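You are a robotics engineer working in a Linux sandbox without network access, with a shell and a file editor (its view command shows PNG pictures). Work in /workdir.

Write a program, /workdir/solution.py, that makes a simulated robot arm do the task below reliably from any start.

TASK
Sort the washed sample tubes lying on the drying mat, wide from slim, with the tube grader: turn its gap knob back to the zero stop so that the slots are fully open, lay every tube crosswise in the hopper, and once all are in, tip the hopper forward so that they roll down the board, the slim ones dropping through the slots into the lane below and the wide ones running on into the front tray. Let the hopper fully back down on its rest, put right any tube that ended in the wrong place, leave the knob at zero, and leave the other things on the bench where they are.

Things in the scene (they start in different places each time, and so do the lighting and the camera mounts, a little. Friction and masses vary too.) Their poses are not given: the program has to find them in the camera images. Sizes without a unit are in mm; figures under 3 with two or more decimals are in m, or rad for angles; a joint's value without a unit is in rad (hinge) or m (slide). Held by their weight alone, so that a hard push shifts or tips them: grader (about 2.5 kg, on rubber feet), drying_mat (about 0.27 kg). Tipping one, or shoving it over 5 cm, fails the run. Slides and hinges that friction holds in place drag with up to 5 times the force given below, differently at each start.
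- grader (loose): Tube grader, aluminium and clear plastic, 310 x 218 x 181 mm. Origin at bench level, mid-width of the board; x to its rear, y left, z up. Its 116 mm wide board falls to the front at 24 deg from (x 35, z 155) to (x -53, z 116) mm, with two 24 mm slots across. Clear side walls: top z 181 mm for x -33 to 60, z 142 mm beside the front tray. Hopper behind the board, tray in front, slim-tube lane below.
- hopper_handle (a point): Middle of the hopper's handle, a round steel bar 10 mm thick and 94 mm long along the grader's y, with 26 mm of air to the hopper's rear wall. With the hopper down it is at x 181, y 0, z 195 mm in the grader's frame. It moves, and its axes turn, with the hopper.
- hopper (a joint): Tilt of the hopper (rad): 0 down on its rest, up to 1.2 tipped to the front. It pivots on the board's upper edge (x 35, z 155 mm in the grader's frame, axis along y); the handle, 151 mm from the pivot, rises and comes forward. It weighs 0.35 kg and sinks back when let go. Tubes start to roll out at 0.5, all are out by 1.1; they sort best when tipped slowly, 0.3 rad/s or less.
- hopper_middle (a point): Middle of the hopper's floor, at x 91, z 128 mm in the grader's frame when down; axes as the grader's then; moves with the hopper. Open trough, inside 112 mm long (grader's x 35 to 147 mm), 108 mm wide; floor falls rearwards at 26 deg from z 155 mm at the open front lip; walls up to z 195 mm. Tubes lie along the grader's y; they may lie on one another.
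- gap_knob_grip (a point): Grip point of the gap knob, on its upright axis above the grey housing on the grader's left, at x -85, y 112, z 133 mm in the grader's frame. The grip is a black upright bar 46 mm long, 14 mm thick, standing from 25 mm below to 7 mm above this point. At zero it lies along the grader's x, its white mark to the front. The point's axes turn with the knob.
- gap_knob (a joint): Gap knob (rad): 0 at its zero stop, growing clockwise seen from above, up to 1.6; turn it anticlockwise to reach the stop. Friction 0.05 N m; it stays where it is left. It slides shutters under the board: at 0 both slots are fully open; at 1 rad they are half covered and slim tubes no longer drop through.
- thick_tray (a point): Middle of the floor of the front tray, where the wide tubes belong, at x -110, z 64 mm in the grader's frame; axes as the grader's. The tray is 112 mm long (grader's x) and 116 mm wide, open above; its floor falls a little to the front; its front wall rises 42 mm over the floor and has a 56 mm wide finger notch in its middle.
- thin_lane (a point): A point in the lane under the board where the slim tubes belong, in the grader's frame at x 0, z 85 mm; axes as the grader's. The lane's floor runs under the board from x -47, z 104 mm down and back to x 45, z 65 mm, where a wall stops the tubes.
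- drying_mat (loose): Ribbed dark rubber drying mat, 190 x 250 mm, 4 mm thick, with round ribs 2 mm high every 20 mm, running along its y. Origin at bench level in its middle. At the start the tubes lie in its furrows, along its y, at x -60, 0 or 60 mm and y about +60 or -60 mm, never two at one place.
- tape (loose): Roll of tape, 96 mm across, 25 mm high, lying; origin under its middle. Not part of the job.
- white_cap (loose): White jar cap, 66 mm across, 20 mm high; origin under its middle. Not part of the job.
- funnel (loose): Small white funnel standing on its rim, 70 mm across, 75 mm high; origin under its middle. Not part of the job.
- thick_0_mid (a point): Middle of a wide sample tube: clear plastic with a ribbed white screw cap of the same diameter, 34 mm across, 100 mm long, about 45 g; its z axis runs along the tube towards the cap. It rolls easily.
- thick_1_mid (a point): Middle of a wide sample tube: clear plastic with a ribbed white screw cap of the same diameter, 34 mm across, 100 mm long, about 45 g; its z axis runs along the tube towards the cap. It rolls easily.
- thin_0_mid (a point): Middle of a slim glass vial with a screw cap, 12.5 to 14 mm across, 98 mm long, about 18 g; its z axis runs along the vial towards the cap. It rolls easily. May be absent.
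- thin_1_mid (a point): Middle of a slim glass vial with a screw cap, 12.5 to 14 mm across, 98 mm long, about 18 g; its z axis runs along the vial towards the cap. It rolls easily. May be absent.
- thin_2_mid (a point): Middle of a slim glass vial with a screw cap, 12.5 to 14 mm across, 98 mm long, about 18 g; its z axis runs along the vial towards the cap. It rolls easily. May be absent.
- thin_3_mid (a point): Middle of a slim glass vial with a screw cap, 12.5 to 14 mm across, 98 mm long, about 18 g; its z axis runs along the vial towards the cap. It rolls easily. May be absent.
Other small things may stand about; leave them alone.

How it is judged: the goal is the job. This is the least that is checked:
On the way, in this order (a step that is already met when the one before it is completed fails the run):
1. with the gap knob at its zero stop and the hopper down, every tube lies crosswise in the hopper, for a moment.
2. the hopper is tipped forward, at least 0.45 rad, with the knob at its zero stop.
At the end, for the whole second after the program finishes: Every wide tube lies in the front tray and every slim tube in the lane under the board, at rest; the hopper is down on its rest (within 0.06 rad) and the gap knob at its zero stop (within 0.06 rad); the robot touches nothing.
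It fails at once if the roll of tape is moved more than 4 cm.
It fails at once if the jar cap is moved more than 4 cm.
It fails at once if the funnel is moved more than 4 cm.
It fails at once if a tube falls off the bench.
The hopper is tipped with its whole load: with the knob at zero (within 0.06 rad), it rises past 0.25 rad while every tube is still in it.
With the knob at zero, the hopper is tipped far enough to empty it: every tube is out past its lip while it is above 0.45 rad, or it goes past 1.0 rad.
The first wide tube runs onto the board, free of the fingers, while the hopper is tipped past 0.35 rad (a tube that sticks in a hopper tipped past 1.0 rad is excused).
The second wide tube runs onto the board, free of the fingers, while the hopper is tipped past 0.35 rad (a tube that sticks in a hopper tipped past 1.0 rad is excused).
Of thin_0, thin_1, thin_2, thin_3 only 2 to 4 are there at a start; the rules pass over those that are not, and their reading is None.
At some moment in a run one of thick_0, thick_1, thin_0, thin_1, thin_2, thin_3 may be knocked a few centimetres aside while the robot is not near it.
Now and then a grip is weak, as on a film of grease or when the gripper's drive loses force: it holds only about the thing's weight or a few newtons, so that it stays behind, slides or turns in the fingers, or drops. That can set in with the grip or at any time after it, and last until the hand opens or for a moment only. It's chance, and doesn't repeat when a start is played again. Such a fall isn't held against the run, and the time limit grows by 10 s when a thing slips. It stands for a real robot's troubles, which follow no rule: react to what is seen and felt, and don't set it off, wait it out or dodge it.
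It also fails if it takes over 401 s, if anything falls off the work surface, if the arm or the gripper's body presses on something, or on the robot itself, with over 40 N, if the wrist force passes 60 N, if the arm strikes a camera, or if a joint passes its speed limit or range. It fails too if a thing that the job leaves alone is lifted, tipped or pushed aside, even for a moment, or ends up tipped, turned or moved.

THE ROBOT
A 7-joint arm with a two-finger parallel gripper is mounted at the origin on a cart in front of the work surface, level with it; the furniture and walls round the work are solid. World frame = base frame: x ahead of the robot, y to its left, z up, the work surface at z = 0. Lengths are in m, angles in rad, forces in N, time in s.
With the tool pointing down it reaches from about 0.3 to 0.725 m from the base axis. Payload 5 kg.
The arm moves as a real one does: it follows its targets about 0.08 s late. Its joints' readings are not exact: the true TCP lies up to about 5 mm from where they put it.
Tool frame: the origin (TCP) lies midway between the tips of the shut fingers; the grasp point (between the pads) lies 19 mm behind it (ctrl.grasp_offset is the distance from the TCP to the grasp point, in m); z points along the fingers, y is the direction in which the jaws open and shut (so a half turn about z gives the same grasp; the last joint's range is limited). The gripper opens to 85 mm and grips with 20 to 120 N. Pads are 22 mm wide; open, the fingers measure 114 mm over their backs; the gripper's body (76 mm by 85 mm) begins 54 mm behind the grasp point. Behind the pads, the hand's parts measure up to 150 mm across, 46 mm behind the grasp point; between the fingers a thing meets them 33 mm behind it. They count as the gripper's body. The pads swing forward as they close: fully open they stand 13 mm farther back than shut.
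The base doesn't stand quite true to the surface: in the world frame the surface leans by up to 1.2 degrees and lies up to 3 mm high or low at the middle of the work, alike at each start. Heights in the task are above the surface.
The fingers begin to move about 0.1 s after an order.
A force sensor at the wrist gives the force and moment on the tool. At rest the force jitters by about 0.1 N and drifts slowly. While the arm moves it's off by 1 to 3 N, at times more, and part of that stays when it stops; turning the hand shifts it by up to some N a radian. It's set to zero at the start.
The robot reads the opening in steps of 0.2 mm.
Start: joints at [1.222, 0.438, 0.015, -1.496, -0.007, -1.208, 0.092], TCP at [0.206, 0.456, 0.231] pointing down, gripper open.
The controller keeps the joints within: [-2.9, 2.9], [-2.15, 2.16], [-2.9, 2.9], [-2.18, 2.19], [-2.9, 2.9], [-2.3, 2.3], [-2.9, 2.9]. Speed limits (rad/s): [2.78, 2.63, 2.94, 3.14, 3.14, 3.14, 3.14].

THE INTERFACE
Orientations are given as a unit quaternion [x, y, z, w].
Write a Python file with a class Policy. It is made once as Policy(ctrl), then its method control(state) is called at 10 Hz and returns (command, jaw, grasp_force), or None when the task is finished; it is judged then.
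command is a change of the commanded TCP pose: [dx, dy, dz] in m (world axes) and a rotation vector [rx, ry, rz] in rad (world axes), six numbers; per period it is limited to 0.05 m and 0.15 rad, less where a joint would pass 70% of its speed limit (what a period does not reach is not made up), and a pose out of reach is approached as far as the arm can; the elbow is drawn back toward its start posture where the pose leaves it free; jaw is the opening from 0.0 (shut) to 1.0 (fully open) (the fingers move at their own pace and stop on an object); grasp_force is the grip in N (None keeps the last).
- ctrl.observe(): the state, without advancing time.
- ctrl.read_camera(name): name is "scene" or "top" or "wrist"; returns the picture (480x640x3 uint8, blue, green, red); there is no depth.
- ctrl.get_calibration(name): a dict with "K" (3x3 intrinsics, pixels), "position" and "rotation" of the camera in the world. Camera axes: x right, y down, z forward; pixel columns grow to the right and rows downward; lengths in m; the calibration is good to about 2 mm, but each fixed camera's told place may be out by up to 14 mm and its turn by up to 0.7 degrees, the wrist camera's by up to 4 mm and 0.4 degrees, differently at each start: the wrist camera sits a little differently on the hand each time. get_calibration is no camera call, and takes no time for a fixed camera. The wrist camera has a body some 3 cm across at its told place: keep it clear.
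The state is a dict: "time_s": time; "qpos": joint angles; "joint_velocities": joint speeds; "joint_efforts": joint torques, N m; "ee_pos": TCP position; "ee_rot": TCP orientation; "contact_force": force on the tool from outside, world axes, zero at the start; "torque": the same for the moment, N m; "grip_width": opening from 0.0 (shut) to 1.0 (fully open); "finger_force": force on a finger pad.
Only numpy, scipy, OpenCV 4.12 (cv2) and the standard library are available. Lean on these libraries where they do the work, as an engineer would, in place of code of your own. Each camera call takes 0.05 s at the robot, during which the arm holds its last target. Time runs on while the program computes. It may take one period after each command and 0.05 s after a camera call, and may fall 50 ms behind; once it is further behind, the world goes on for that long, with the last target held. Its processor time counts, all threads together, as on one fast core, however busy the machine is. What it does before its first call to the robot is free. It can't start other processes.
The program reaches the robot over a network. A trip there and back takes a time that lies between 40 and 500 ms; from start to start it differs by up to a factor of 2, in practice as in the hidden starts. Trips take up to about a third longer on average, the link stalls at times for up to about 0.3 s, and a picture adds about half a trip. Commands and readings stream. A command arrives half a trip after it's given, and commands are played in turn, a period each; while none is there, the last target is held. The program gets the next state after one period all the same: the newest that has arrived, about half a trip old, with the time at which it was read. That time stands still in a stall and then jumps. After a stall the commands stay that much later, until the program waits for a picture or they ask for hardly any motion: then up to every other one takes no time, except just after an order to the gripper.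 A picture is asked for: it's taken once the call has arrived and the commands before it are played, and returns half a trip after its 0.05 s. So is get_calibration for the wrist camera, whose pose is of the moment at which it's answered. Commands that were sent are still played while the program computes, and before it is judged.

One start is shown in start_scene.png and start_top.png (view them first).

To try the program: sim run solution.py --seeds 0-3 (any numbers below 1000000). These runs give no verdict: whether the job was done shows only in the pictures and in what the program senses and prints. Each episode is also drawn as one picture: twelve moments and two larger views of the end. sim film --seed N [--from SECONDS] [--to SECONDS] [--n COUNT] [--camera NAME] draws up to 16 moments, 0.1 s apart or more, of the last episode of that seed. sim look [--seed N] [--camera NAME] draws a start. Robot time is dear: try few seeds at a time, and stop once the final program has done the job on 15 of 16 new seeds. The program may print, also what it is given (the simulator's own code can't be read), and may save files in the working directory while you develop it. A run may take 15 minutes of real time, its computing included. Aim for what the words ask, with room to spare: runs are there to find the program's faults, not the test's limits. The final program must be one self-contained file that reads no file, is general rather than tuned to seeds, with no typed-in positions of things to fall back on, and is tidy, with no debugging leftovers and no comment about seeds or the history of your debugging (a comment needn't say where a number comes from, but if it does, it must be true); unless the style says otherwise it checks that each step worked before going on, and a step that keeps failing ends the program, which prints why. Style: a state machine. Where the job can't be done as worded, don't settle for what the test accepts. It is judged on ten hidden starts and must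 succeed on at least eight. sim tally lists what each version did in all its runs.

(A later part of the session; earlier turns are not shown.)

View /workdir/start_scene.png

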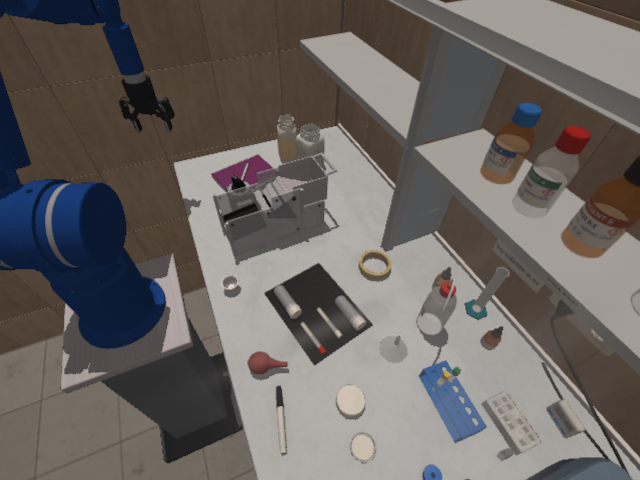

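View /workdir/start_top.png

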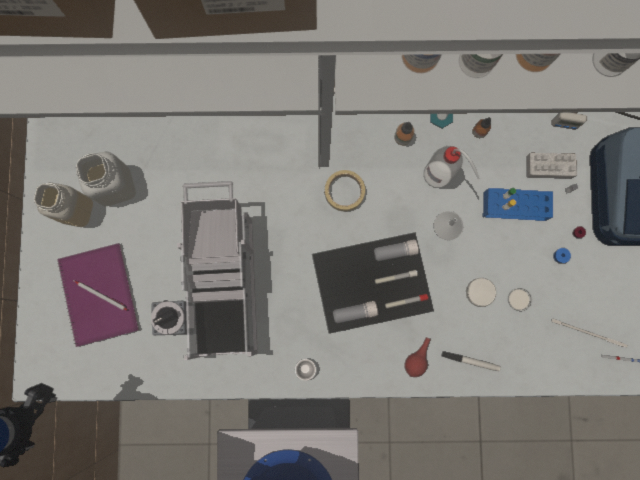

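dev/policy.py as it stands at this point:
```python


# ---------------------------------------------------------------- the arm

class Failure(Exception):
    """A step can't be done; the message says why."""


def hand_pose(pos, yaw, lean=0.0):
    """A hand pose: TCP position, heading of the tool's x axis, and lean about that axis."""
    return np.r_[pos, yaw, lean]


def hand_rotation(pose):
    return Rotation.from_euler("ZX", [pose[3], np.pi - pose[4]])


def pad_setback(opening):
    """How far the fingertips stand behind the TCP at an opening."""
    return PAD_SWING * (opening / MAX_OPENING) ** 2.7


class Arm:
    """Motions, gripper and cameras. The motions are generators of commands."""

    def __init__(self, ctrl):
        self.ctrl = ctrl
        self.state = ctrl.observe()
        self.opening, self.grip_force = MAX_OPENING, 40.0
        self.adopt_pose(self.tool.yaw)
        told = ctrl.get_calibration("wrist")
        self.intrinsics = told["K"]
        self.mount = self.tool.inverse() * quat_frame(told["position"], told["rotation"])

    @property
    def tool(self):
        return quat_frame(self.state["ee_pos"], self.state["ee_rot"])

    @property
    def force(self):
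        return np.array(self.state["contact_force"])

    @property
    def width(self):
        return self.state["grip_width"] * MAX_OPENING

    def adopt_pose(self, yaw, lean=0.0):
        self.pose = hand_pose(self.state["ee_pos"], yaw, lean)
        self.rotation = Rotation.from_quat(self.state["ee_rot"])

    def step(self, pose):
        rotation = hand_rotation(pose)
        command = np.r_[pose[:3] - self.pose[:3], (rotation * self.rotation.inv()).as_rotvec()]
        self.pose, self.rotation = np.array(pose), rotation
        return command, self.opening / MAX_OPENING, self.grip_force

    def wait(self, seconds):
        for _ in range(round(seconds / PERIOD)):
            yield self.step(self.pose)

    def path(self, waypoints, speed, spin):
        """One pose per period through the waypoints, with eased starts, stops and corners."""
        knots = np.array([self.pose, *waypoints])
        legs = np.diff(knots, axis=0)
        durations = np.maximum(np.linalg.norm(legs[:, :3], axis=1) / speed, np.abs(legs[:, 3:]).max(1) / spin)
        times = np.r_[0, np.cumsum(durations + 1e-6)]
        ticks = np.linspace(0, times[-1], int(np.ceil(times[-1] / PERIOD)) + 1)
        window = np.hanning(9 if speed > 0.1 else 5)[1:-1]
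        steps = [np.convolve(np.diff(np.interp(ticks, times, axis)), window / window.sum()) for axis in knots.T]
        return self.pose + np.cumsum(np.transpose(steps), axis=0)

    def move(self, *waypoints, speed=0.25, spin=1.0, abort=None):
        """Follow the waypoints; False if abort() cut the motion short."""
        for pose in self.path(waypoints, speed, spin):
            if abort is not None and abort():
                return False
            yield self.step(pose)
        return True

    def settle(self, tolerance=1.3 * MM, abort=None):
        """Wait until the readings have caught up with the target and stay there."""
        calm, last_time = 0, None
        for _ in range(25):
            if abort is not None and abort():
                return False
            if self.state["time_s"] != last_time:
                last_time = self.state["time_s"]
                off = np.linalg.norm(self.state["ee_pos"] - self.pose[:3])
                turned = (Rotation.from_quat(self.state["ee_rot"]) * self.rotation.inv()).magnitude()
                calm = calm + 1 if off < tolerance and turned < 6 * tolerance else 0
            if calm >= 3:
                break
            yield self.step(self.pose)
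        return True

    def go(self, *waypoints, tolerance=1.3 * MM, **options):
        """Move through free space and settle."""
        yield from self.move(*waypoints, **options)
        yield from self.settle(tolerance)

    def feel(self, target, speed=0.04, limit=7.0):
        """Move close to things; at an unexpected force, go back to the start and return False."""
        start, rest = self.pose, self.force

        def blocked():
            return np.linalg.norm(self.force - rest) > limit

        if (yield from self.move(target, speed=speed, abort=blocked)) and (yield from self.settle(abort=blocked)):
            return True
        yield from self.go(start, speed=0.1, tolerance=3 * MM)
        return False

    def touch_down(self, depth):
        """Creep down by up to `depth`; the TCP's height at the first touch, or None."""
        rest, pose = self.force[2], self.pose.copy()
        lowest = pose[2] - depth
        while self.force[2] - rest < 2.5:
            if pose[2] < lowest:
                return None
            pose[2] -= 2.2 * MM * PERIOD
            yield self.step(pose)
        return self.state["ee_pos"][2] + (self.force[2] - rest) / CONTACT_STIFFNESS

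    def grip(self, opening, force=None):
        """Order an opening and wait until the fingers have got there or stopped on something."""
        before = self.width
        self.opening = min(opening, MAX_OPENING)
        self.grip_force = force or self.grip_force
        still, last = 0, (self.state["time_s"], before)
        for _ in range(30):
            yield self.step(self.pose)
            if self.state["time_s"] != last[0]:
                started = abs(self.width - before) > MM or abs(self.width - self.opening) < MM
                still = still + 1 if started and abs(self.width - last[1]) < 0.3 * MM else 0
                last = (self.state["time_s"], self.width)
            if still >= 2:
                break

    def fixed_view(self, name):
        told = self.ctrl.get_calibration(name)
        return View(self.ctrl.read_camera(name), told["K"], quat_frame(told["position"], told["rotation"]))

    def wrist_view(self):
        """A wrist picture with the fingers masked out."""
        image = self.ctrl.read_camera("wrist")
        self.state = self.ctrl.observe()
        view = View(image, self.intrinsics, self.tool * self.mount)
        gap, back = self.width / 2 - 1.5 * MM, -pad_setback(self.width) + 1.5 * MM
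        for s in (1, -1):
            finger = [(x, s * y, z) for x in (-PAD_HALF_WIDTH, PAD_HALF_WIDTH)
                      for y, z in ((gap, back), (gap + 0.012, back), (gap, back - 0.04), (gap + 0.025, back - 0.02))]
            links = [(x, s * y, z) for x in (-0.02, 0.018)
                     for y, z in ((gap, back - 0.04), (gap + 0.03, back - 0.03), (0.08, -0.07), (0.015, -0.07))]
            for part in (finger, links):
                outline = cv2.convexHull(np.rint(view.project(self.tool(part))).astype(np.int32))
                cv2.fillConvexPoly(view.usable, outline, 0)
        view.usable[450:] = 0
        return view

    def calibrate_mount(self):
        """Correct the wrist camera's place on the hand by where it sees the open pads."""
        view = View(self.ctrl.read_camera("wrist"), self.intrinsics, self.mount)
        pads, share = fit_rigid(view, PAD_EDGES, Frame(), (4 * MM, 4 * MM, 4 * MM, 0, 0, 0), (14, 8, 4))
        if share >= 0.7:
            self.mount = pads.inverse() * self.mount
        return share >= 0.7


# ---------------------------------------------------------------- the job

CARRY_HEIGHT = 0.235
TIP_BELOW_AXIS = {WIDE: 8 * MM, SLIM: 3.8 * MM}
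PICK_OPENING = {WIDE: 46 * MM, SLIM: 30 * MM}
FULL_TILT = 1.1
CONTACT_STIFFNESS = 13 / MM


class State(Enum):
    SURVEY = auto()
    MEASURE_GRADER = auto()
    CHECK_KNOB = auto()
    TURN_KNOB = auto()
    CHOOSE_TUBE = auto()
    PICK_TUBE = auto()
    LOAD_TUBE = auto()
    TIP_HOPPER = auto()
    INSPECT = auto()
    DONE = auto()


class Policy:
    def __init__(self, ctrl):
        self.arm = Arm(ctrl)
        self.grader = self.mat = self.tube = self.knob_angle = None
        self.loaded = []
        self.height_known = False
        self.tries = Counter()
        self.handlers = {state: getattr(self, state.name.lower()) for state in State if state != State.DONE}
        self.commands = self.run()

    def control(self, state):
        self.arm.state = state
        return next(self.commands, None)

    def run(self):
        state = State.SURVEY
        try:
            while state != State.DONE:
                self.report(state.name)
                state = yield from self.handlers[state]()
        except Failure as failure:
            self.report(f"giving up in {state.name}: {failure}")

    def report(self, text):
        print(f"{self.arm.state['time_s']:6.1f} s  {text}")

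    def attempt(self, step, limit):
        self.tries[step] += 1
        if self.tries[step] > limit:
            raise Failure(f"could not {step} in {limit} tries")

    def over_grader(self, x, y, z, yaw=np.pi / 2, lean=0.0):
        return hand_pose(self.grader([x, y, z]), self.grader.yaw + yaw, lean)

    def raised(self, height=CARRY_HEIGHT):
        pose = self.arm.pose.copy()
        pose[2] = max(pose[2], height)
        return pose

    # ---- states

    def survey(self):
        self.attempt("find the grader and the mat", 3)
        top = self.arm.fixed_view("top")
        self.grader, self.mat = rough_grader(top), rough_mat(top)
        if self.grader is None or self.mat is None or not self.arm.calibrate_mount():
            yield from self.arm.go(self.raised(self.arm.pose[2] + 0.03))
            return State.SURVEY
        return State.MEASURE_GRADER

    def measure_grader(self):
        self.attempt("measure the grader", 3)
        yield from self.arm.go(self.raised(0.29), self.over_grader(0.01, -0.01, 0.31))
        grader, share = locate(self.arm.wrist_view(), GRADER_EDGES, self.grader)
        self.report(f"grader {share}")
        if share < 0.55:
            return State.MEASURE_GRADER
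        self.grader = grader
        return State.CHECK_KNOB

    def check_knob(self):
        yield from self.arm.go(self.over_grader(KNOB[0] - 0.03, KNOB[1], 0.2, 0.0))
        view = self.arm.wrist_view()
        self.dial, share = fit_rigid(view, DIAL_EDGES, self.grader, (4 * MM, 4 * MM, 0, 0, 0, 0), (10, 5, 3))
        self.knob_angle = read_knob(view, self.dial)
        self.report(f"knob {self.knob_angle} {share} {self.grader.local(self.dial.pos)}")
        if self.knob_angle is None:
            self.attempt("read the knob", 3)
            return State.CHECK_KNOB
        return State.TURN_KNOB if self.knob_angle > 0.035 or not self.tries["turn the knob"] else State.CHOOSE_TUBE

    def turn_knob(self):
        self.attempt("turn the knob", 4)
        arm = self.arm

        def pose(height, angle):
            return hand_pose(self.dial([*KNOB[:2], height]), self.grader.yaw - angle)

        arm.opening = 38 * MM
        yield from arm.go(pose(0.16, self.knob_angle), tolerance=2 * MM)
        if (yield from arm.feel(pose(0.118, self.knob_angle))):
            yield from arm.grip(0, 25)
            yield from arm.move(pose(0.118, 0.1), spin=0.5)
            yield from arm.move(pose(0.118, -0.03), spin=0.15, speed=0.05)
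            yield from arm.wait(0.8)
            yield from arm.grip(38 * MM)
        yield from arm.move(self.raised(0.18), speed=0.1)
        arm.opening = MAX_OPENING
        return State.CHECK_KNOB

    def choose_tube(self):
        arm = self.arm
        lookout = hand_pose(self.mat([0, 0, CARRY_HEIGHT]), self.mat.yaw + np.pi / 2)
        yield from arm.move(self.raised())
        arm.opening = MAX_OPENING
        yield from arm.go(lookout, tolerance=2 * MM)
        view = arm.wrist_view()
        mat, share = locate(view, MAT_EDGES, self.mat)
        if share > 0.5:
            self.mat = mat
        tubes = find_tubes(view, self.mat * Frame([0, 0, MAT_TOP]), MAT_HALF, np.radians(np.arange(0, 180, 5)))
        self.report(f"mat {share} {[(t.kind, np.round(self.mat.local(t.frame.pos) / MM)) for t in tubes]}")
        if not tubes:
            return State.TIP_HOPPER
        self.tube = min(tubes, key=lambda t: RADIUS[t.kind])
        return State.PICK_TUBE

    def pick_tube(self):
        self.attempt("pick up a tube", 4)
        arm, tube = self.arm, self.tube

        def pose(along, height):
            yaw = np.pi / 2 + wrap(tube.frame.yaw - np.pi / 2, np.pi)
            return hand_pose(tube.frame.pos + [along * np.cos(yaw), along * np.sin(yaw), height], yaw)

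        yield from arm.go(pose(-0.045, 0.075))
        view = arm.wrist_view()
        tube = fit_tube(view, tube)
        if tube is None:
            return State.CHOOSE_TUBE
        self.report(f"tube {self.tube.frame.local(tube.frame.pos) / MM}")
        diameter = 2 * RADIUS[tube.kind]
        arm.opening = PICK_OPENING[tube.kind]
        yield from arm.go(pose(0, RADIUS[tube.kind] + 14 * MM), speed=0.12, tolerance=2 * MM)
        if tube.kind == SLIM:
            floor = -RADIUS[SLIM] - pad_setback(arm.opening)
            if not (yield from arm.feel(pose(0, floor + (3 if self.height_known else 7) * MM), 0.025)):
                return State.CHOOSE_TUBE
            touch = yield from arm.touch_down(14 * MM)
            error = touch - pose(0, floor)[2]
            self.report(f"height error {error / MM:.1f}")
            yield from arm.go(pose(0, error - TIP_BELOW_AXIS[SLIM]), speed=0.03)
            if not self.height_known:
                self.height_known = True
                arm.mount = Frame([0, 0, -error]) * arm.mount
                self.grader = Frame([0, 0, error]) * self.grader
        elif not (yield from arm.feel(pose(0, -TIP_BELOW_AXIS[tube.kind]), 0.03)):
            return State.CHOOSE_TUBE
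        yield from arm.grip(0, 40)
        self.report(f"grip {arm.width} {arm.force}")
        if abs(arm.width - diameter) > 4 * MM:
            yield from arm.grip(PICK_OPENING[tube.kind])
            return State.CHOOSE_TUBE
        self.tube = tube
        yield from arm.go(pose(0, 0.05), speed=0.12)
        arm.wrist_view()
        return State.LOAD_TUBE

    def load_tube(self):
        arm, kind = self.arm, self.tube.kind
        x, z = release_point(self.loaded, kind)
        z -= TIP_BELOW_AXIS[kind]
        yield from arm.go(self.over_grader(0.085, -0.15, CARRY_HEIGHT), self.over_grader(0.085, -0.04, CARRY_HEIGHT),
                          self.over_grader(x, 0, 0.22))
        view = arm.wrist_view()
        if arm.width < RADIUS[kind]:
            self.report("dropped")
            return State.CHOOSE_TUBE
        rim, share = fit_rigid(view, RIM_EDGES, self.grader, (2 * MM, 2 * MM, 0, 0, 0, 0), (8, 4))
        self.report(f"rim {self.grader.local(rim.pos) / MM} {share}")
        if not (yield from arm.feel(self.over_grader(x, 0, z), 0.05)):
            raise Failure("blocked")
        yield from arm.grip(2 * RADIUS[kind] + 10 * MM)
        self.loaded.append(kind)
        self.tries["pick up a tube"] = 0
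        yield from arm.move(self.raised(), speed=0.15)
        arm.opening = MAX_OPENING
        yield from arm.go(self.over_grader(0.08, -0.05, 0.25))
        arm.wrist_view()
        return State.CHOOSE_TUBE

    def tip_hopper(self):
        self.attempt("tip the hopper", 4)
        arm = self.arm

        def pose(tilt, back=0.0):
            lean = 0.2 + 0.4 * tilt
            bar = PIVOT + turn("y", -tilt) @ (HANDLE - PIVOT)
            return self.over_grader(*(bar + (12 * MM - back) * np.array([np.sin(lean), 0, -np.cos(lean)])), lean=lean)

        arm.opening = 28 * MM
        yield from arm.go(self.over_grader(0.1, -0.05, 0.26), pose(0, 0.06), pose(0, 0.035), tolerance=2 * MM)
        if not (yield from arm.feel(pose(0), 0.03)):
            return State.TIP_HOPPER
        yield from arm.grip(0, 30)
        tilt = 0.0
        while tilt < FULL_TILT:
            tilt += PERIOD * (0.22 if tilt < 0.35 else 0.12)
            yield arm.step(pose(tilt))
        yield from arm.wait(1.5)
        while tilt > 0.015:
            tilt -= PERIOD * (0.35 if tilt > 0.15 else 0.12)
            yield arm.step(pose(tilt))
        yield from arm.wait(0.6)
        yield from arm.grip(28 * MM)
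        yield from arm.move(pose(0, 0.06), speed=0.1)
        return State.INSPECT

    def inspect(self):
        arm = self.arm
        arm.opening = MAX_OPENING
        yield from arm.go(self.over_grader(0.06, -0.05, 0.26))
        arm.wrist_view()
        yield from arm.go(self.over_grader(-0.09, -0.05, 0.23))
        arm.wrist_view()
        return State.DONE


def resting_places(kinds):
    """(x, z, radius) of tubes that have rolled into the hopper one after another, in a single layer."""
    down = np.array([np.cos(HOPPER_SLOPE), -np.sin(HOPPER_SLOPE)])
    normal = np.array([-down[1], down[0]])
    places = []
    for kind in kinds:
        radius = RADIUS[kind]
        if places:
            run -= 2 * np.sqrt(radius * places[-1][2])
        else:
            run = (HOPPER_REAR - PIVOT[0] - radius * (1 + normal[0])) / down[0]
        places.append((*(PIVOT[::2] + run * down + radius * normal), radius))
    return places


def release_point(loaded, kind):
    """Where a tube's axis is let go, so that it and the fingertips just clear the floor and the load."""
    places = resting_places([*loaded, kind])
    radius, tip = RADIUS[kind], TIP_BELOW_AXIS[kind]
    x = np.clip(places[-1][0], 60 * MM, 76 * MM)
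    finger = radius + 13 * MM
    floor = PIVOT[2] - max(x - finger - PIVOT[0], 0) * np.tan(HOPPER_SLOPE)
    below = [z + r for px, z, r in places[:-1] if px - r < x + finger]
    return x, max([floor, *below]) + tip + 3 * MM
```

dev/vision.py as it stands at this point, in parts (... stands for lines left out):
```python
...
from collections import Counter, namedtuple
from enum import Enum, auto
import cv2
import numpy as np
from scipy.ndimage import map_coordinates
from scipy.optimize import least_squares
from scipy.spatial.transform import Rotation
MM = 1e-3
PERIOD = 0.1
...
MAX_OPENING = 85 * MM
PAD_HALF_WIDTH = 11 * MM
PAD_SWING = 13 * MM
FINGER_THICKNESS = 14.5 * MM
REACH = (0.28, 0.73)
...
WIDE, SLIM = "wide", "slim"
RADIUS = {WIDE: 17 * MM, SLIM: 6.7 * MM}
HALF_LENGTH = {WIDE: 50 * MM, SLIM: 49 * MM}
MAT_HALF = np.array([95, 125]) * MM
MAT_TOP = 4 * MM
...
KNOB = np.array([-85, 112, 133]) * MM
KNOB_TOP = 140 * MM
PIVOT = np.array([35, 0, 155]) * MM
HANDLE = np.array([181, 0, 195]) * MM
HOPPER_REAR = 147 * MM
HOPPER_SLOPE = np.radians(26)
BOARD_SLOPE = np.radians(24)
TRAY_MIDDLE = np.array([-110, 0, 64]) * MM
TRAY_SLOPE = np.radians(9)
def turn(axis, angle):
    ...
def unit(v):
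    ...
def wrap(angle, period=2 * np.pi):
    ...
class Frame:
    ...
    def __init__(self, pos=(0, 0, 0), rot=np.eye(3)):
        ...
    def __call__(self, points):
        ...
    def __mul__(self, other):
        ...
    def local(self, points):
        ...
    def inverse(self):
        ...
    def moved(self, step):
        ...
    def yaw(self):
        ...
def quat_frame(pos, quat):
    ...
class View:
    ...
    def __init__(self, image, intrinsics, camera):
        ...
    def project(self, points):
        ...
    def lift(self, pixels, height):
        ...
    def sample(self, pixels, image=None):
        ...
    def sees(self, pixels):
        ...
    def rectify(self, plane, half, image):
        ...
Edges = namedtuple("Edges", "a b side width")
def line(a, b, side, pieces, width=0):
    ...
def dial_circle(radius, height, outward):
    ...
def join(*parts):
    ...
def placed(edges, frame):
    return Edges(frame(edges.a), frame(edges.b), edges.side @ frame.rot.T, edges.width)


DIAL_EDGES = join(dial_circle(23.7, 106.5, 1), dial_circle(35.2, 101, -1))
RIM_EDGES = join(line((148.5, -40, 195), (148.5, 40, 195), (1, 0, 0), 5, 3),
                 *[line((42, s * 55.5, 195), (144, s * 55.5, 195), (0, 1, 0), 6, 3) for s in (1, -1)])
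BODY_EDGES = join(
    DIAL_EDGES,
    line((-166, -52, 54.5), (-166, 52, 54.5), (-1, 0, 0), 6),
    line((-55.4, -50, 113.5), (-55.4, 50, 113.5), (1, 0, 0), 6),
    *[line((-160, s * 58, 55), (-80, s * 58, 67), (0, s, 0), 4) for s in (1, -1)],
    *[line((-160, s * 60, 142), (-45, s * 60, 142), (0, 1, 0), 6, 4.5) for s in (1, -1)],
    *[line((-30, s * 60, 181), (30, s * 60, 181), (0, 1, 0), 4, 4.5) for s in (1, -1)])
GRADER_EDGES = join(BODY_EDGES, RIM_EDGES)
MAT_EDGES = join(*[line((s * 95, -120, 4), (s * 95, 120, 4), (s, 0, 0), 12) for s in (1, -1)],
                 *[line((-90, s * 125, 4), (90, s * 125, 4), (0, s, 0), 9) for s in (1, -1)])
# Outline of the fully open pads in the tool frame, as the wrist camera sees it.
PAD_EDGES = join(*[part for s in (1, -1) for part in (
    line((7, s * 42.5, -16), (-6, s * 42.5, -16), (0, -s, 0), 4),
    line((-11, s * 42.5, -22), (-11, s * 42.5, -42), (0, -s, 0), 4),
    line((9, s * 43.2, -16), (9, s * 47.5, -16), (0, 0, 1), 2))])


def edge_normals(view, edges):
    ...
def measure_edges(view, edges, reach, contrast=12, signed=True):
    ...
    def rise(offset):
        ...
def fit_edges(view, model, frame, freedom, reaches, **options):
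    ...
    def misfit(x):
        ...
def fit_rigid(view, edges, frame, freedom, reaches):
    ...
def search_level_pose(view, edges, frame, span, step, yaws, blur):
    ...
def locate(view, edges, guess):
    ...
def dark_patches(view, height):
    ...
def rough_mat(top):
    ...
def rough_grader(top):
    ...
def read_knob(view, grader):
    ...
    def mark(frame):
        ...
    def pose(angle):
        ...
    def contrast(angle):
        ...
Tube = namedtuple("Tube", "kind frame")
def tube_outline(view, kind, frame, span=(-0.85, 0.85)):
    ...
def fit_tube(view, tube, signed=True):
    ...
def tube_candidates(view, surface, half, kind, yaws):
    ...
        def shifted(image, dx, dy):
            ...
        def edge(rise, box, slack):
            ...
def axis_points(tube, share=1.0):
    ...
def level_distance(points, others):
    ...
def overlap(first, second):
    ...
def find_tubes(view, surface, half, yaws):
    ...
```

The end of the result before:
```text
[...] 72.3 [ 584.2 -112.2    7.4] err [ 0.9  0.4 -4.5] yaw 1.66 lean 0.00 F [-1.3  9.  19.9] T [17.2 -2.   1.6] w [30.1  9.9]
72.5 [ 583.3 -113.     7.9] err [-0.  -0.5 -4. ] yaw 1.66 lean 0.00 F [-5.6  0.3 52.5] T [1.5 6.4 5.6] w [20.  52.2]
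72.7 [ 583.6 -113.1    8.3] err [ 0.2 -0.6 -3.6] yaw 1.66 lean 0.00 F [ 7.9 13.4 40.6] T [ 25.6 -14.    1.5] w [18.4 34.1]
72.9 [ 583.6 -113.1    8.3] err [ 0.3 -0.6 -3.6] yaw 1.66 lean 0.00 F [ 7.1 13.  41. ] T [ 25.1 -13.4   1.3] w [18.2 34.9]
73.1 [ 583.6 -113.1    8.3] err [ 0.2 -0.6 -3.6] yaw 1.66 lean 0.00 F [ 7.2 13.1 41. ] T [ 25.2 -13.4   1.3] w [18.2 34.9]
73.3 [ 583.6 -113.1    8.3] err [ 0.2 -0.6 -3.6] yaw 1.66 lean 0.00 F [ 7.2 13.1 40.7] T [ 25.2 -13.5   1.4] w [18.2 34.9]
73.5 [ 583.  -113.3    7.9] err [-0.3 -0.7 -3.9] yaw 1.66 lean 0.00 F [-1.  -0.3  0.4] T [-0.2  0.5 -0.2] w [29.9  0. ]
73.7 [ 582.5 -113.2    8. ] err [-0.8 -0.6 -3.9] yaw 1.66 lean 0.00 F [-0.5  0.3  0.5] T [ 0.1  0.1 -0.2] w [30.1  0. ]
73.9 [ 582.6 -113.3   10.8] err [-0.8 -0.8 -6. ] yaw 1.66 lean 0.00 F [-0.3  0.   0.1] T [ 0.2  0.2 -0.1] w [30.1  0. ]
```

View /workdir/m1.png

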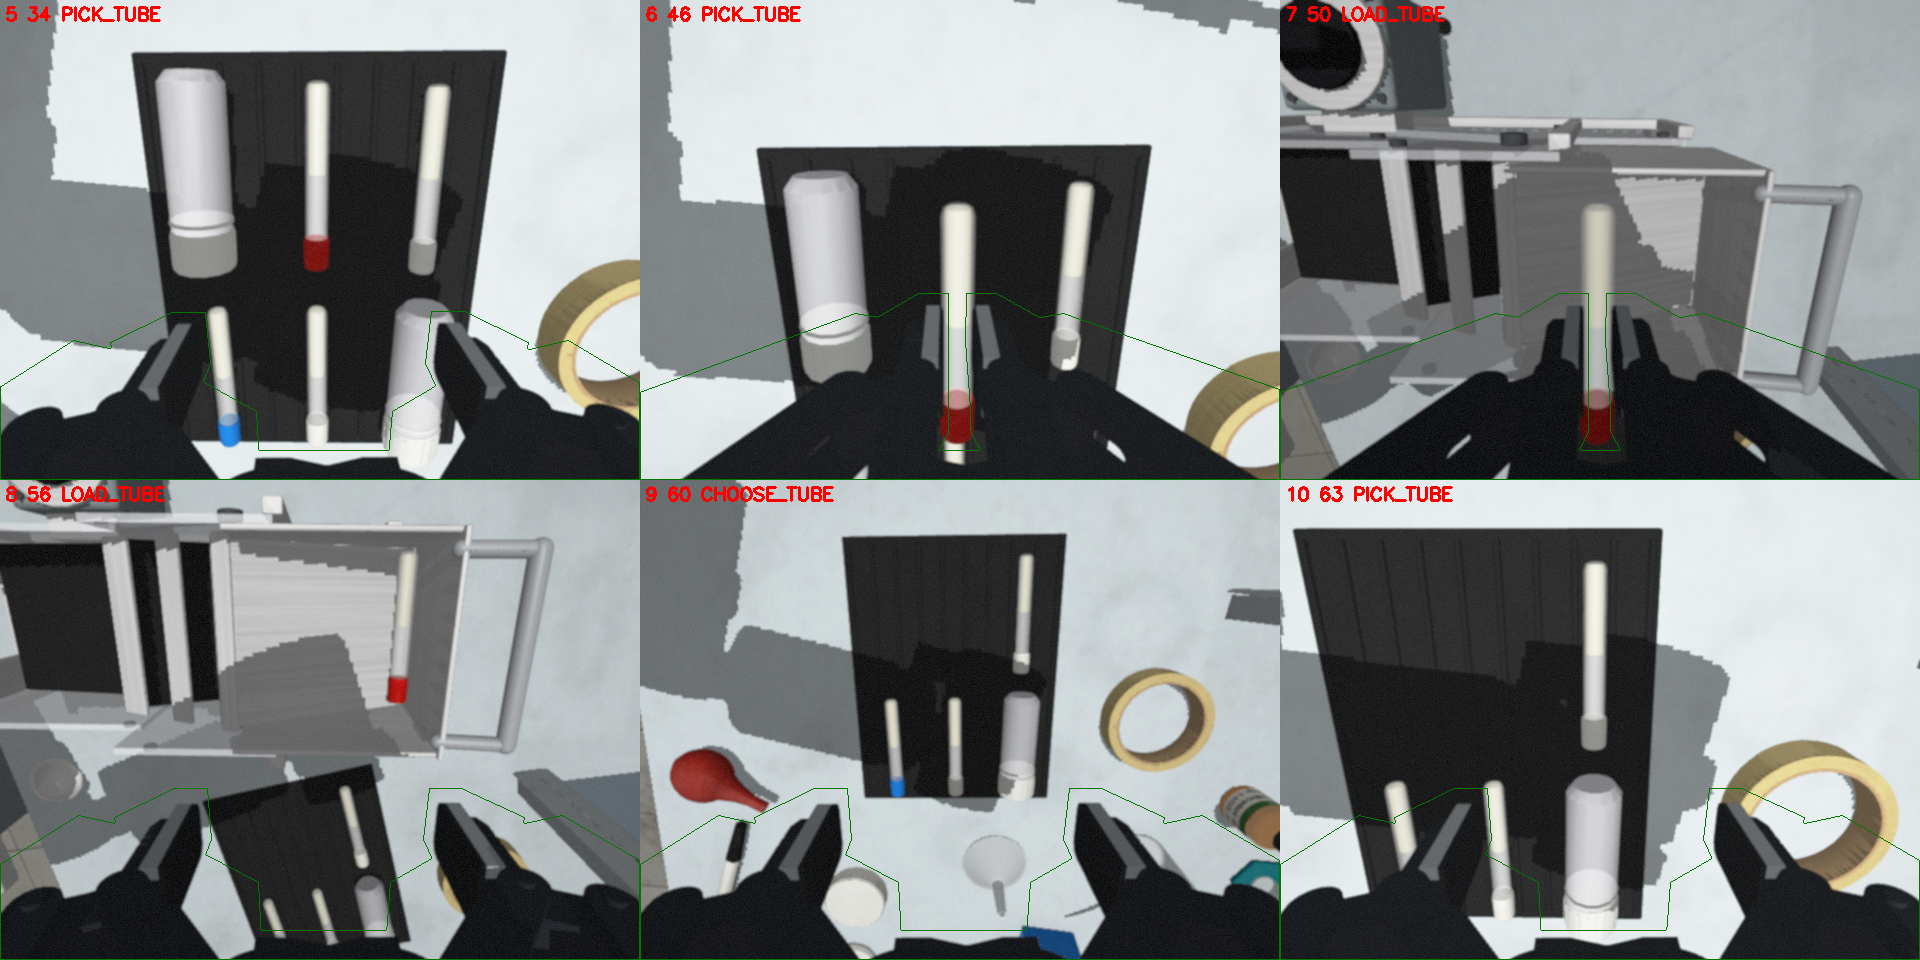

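```bash
cd /workdir; sim film --seed 0 --from 45.8 --to 51.8 --n 16 --camera scene
```

View /workdir/pics/part_0_1.png

```text
picture: /workdir/pics/part_1_0.png
```

```text
The path /workdir/pics/part_0_1.png does not exist. Please provide a valid path.
```

View /workdir/pics/part_1_0.png

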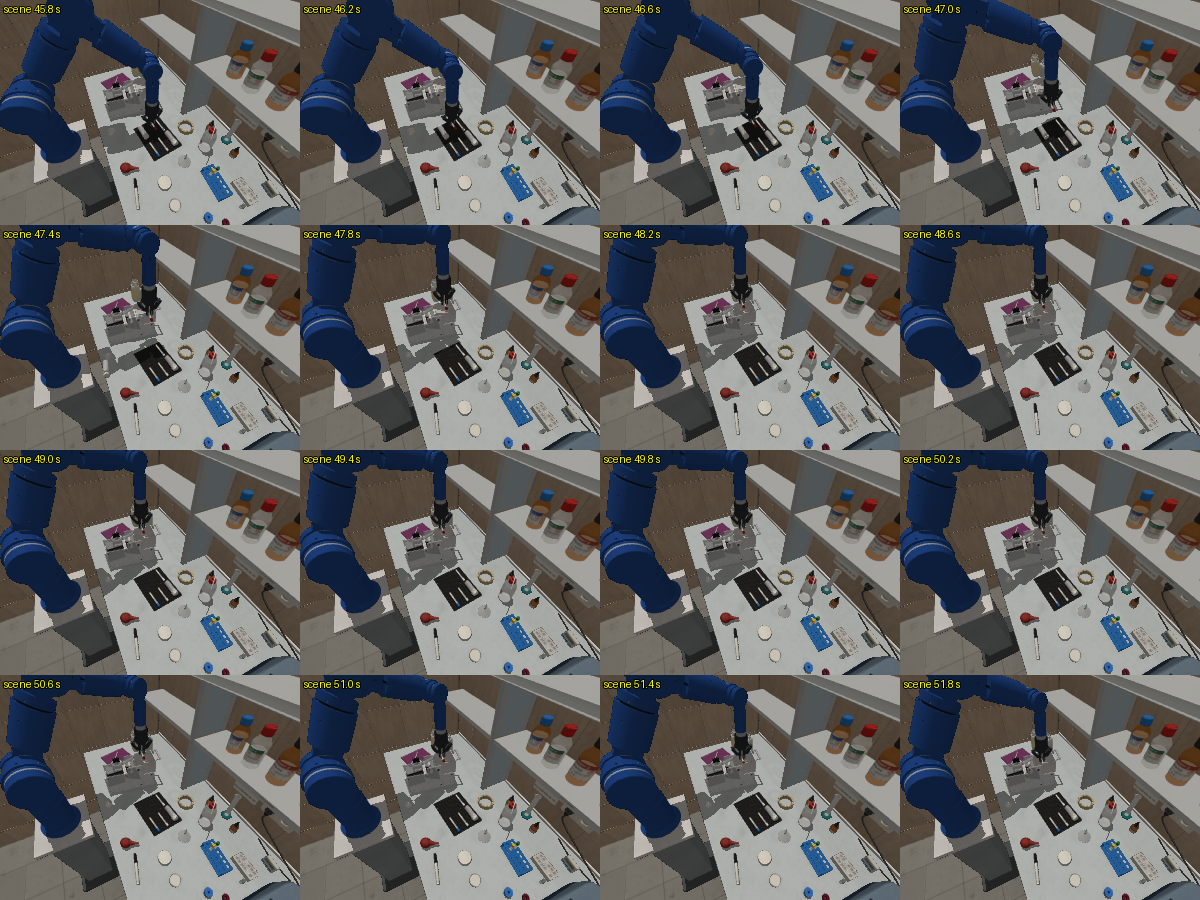

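```bash
cd /workdir; sim film --seed 0 --from 46.6 --to 47.7 --n 12 --camera wrist;  sim film --seed 0 --from 46.7 --to 47.5 --n 9 --camera scene
```

View /workdir/pics/part_2_0.png

View /workdir/pics/part_3_0.png

```text
picture: /workdir/pics/part_2_0.png
picture: /workdir/pics/part_3_0.png
```

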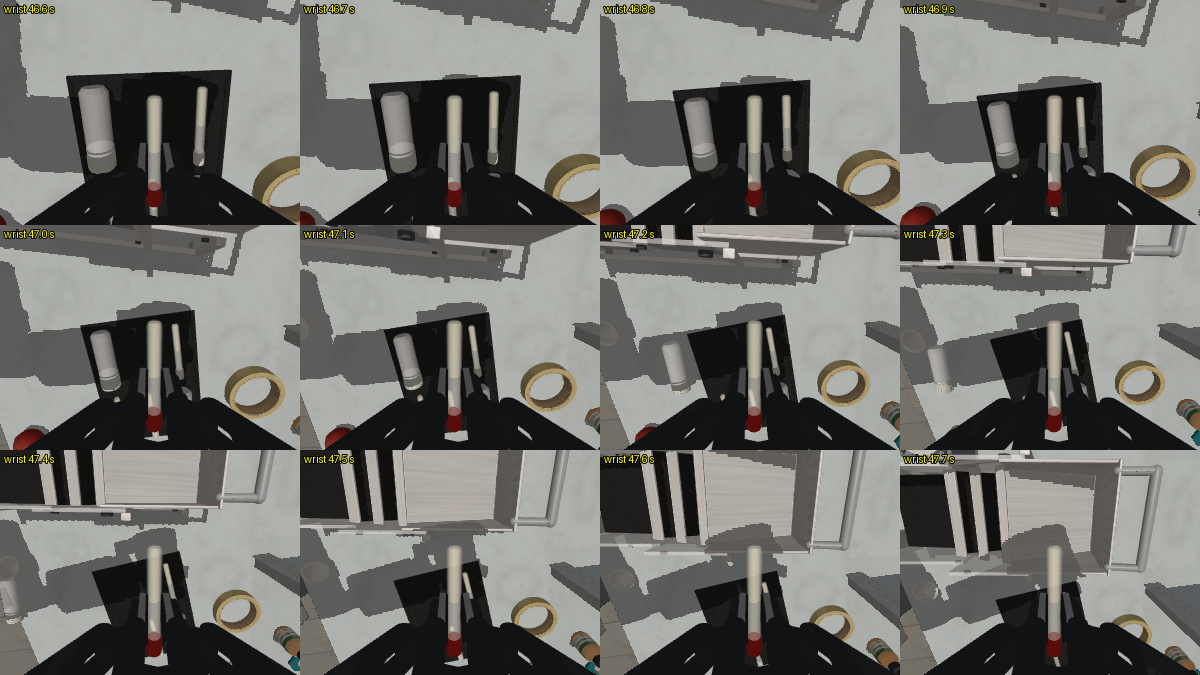

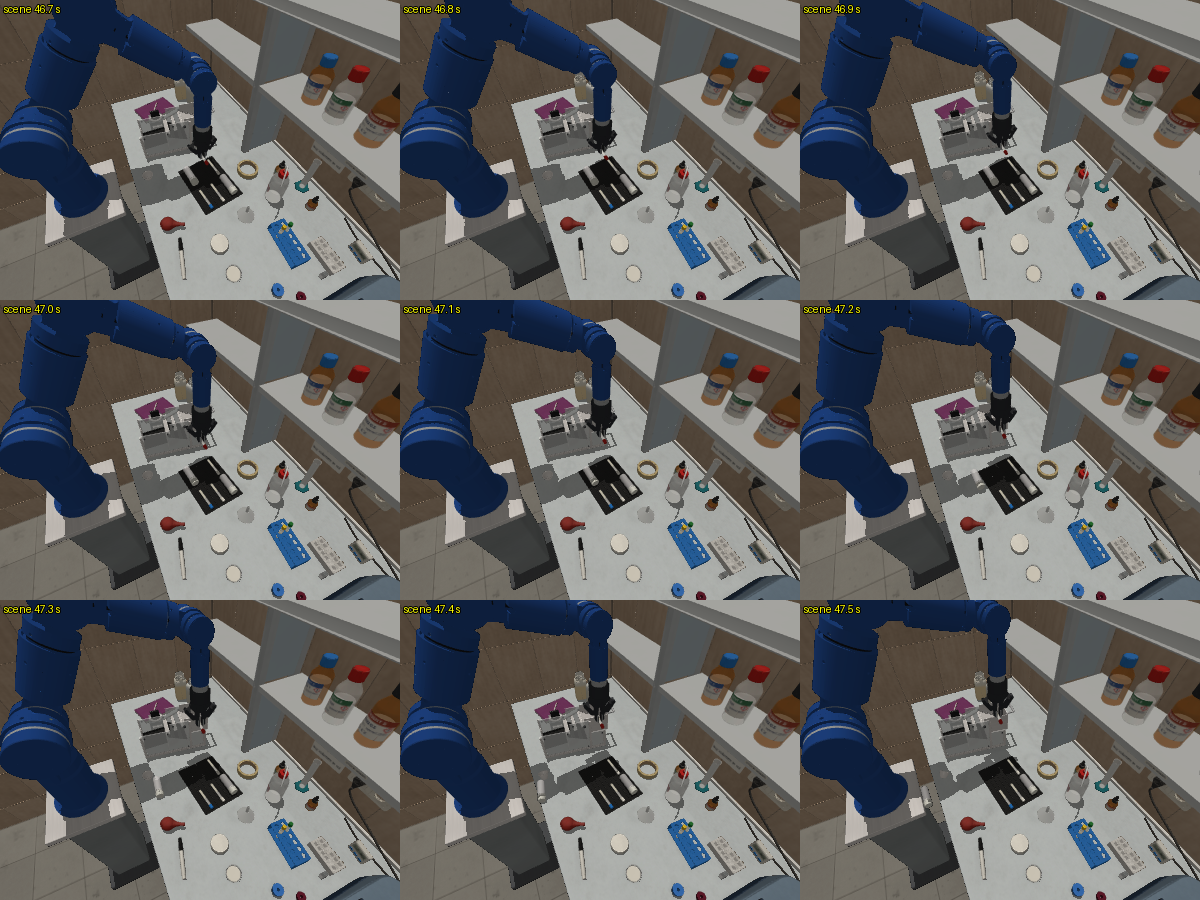

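```bash
cd /workdir/dev; python3 - <<'E'
s=open('policy.py').read()
s=s.replace("""            yield from arm.go(pose(0, error - TIP_BELOW_AXIS[SLIM]), speed=0.03)
""","""            yield from arm.move(pose(0, error + 12 * MM), speed=0.08)
            yield from arm.wait(0.3)
            yield from arm.go(pose(0, error - TIP_BELOW_AXIS[SLIM]), speed=0.025)
""")
s=s.replace("self.tube = min(tubes","self.tube = max(tubes")
s=s.replace("if abs(arm.width - diameter) > 4 * MM","if abs(arm.width - diameter + 2 * MM) > 4.5 * MM")
s=s.replace("""    x = np.clip(places[-1][0], 60 * MM, 76 * MM)
""","""    x = min(places[-1][0], 76 * MM if kind == WIDE else 58 * MM)
    if x < 48 * MM:
        return 108 * MM, 172 * MM
""")
open('policy.py','w').write(s)
s=open('vision.py').read()
s=s.replace("42.5, -16), (-6, s * 42.5, -16)","42.5, -18), (-6, s * 42.5, -18)").replace("(9, s * 43.2, -16), (9, s * 47.5, -16)","(9, s * 43.2, -18), (9, s * 47.5, -18)").replace("(-11, s * 42.5, -22), (-11, s * 42.5, -42)","(-11, s * 42.5, -25), (-11, s * 42.5, -45)")
open('vision.py','w').write(s)
E
cat vision.py policy.py tail.py > run.py; cd ..; time sim run dev/run.py --seeds 1-2
```

```text
seed 1: ran (78.07 s, 1.68 s of it while the program computed)
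  peaks (forces smoothed over 0.04 s; joint_speed as a share of its limit): {'wrist_N': 15.32, 'joint_speed': 0.41}
  printed:
       0.2 s  SURVEY
       0.2 s  MEASURE_GRADER
       5.6 s  grader 0.7528089887640449
       5.6 s  CHECK_KNOB
       9.4 s  knob 1.1596145899195531 0.84375 [-0.  0.  0.]
       9.4 s  TURN_KNOB
      21.1 s  CHECK_KNOB
      23.7 s  knob 0.01677022341565465 0.9375 [0. 0. 0.]
      23.7 s  CHOOSE_TUBE
      28.6 s  mat 1.0 [('slim', array([  1., -65.,  11.])), ('slim', array([-0., 58., 11.])), ('wide', array([-60.,  54.,  21.])), ('wide', array([ 61., -64.,  21.]))]
      28.6 s  PICK_TUBE
      31.5 s  tube [-0.31 -0.02  0.  ]
      36.2 s  grip 0.03242142857142857 [ 1.77  1.17 10.86]
      38.4 s  LOAD_TUBE
      42.6 s  rim [-1.18  0.77  0.  ] 0.29411764705882354
      48.8 s  CHOOSE_TUBE
      52.7 s  mat 1.0 [('slim', array([  1., -65.,  11.])), ('wide', array([ 61., -63.,  21.])), ('slim', array([-59.,  91.,  11.]))]
      52.7 s  PICK_TUBE
      55.8 s  CHOOSE_TUBE
      59.3 s  mat 1.0 [('slim', array([  1., -65.,  11.])), ('wide', array([ 61., -63.,  21.])), ('slim', array([-60.,  91.,  11.]))]
      59.3 s  PICK_TUBE
      62.4 s  tube [0.66 0.2  0.  ]
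      67.2 s  grip 0.03242142857142857 [-0.97  1.81 14.22]
      69.5 s  LOAD_TUBE
      74.0 s  rim [-1.09  0.77  0.  ] 0.17647058823529413
      76.4 s  giving up in LOAD_TUBE: blocked
    log 06bcd82b
seed 2: stopped at 115.57 s: the force at the wrist passed 60 N (115.57 s, 2.2 s of it while the program computed)
  peaks (forces smoothed over 0.04 s; joint_speed as a share of its limit): {'wrist_N': 60.14, 'joint_speed': 0.43}
  printed:
       0.2 s  SURVEY
       0.2 s  MEASURE_GRADER
       6.3 s  grader 0.7865168539325843
       6.3 s  CHECK_KNOB
      10.7 s  knob 0.6238967660011788 0.84375 [-0. -0.  0.]
      10.7 s  TURN_KNOB
      21.2 s  CHECK_KNOB
      24.1 s  knob 0.0164581494058137 0.84375 [-0. -0.  0.]
      24.1 s  CHOOSE_TUBE
      28.9 s  mat 0.9523809523809523 [('slim', array([-60., -60.,  11.])), ('slim', array([ 0., 62., 11.])), ('slim', array([61., 65., 11.])), ('wide', array([ -0., -62.,  21.])), ('wide', array([ 60., -67.,  21.]))]
      28.9 s  PICK_TUBE
      32.3 s  tube [ 0.34 -1.02 -0.  ]
      37.2 s  grip 0.03242142857142857 [-1.09  2.7  12.57]
      39.3 s  LOAD_TUBE
      43.3 s  rim [-0.33  1.16  0.  ] 0.47058823529411764
      50.2 s  CHOOSE_TUBE
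      53.8 s  mat 0.9761904761904762 [('slim', array([-60., -60.,  11.])), ('slim', array([20., 62., 11.])), ('slim', array([ 0., 62., 11.])), ('wide', array([ 60., -68.,  21.]))]
      53.8 s  PICK_TUBE
      57.0 s  tube [1.4  0.33 0.  ]
      61.7 s  grip 0.03242142857142857 [-1.69  2.5  13.02]
      63.9 s  LOAD_TUBE
      68.0 s  rim [-0.34  1.06 -0.  ] 0.47058823529411764
      74.8 s  CHOOSE_TUBE
      78.4 s  mat 1.0 [('slim', array([-60., -60.,  11.])), ('slim', array([20., 62., 11.])), ('slim', array([-0., 63., 11.]))]
      78.4 s  PICK_TUBE
      82.1 s  tube [ 2.   -0.54 -0.  ]
      89.0 s  height error 1.1
      92.2 s  grip 0.0102 [-0.3   2.22  7.99]
      94.5 s  LOAD_TUBE
      98.8 s  rim [-0.    1.16  0.  ] 0.29411764705882354
     105.8 s  CHOOSE_TUBE
     109.4 s  mat 1.0 [('slim', array([20., 62., 11.])), ('slim', array([ 0., 62., 11.]))]
     109.4 s  PICK_TUBE
     112.2 s  tube [ 0.28 -0.25  0.  ]
seed 1 drawn, picture: /workdir/pics/film_9_1.png
seed 2 drawn, picture: /workdir/pics/film_9_2.png
2 run

real	2m8.426s
user	0m0.024s
sys	0m0.004s
```

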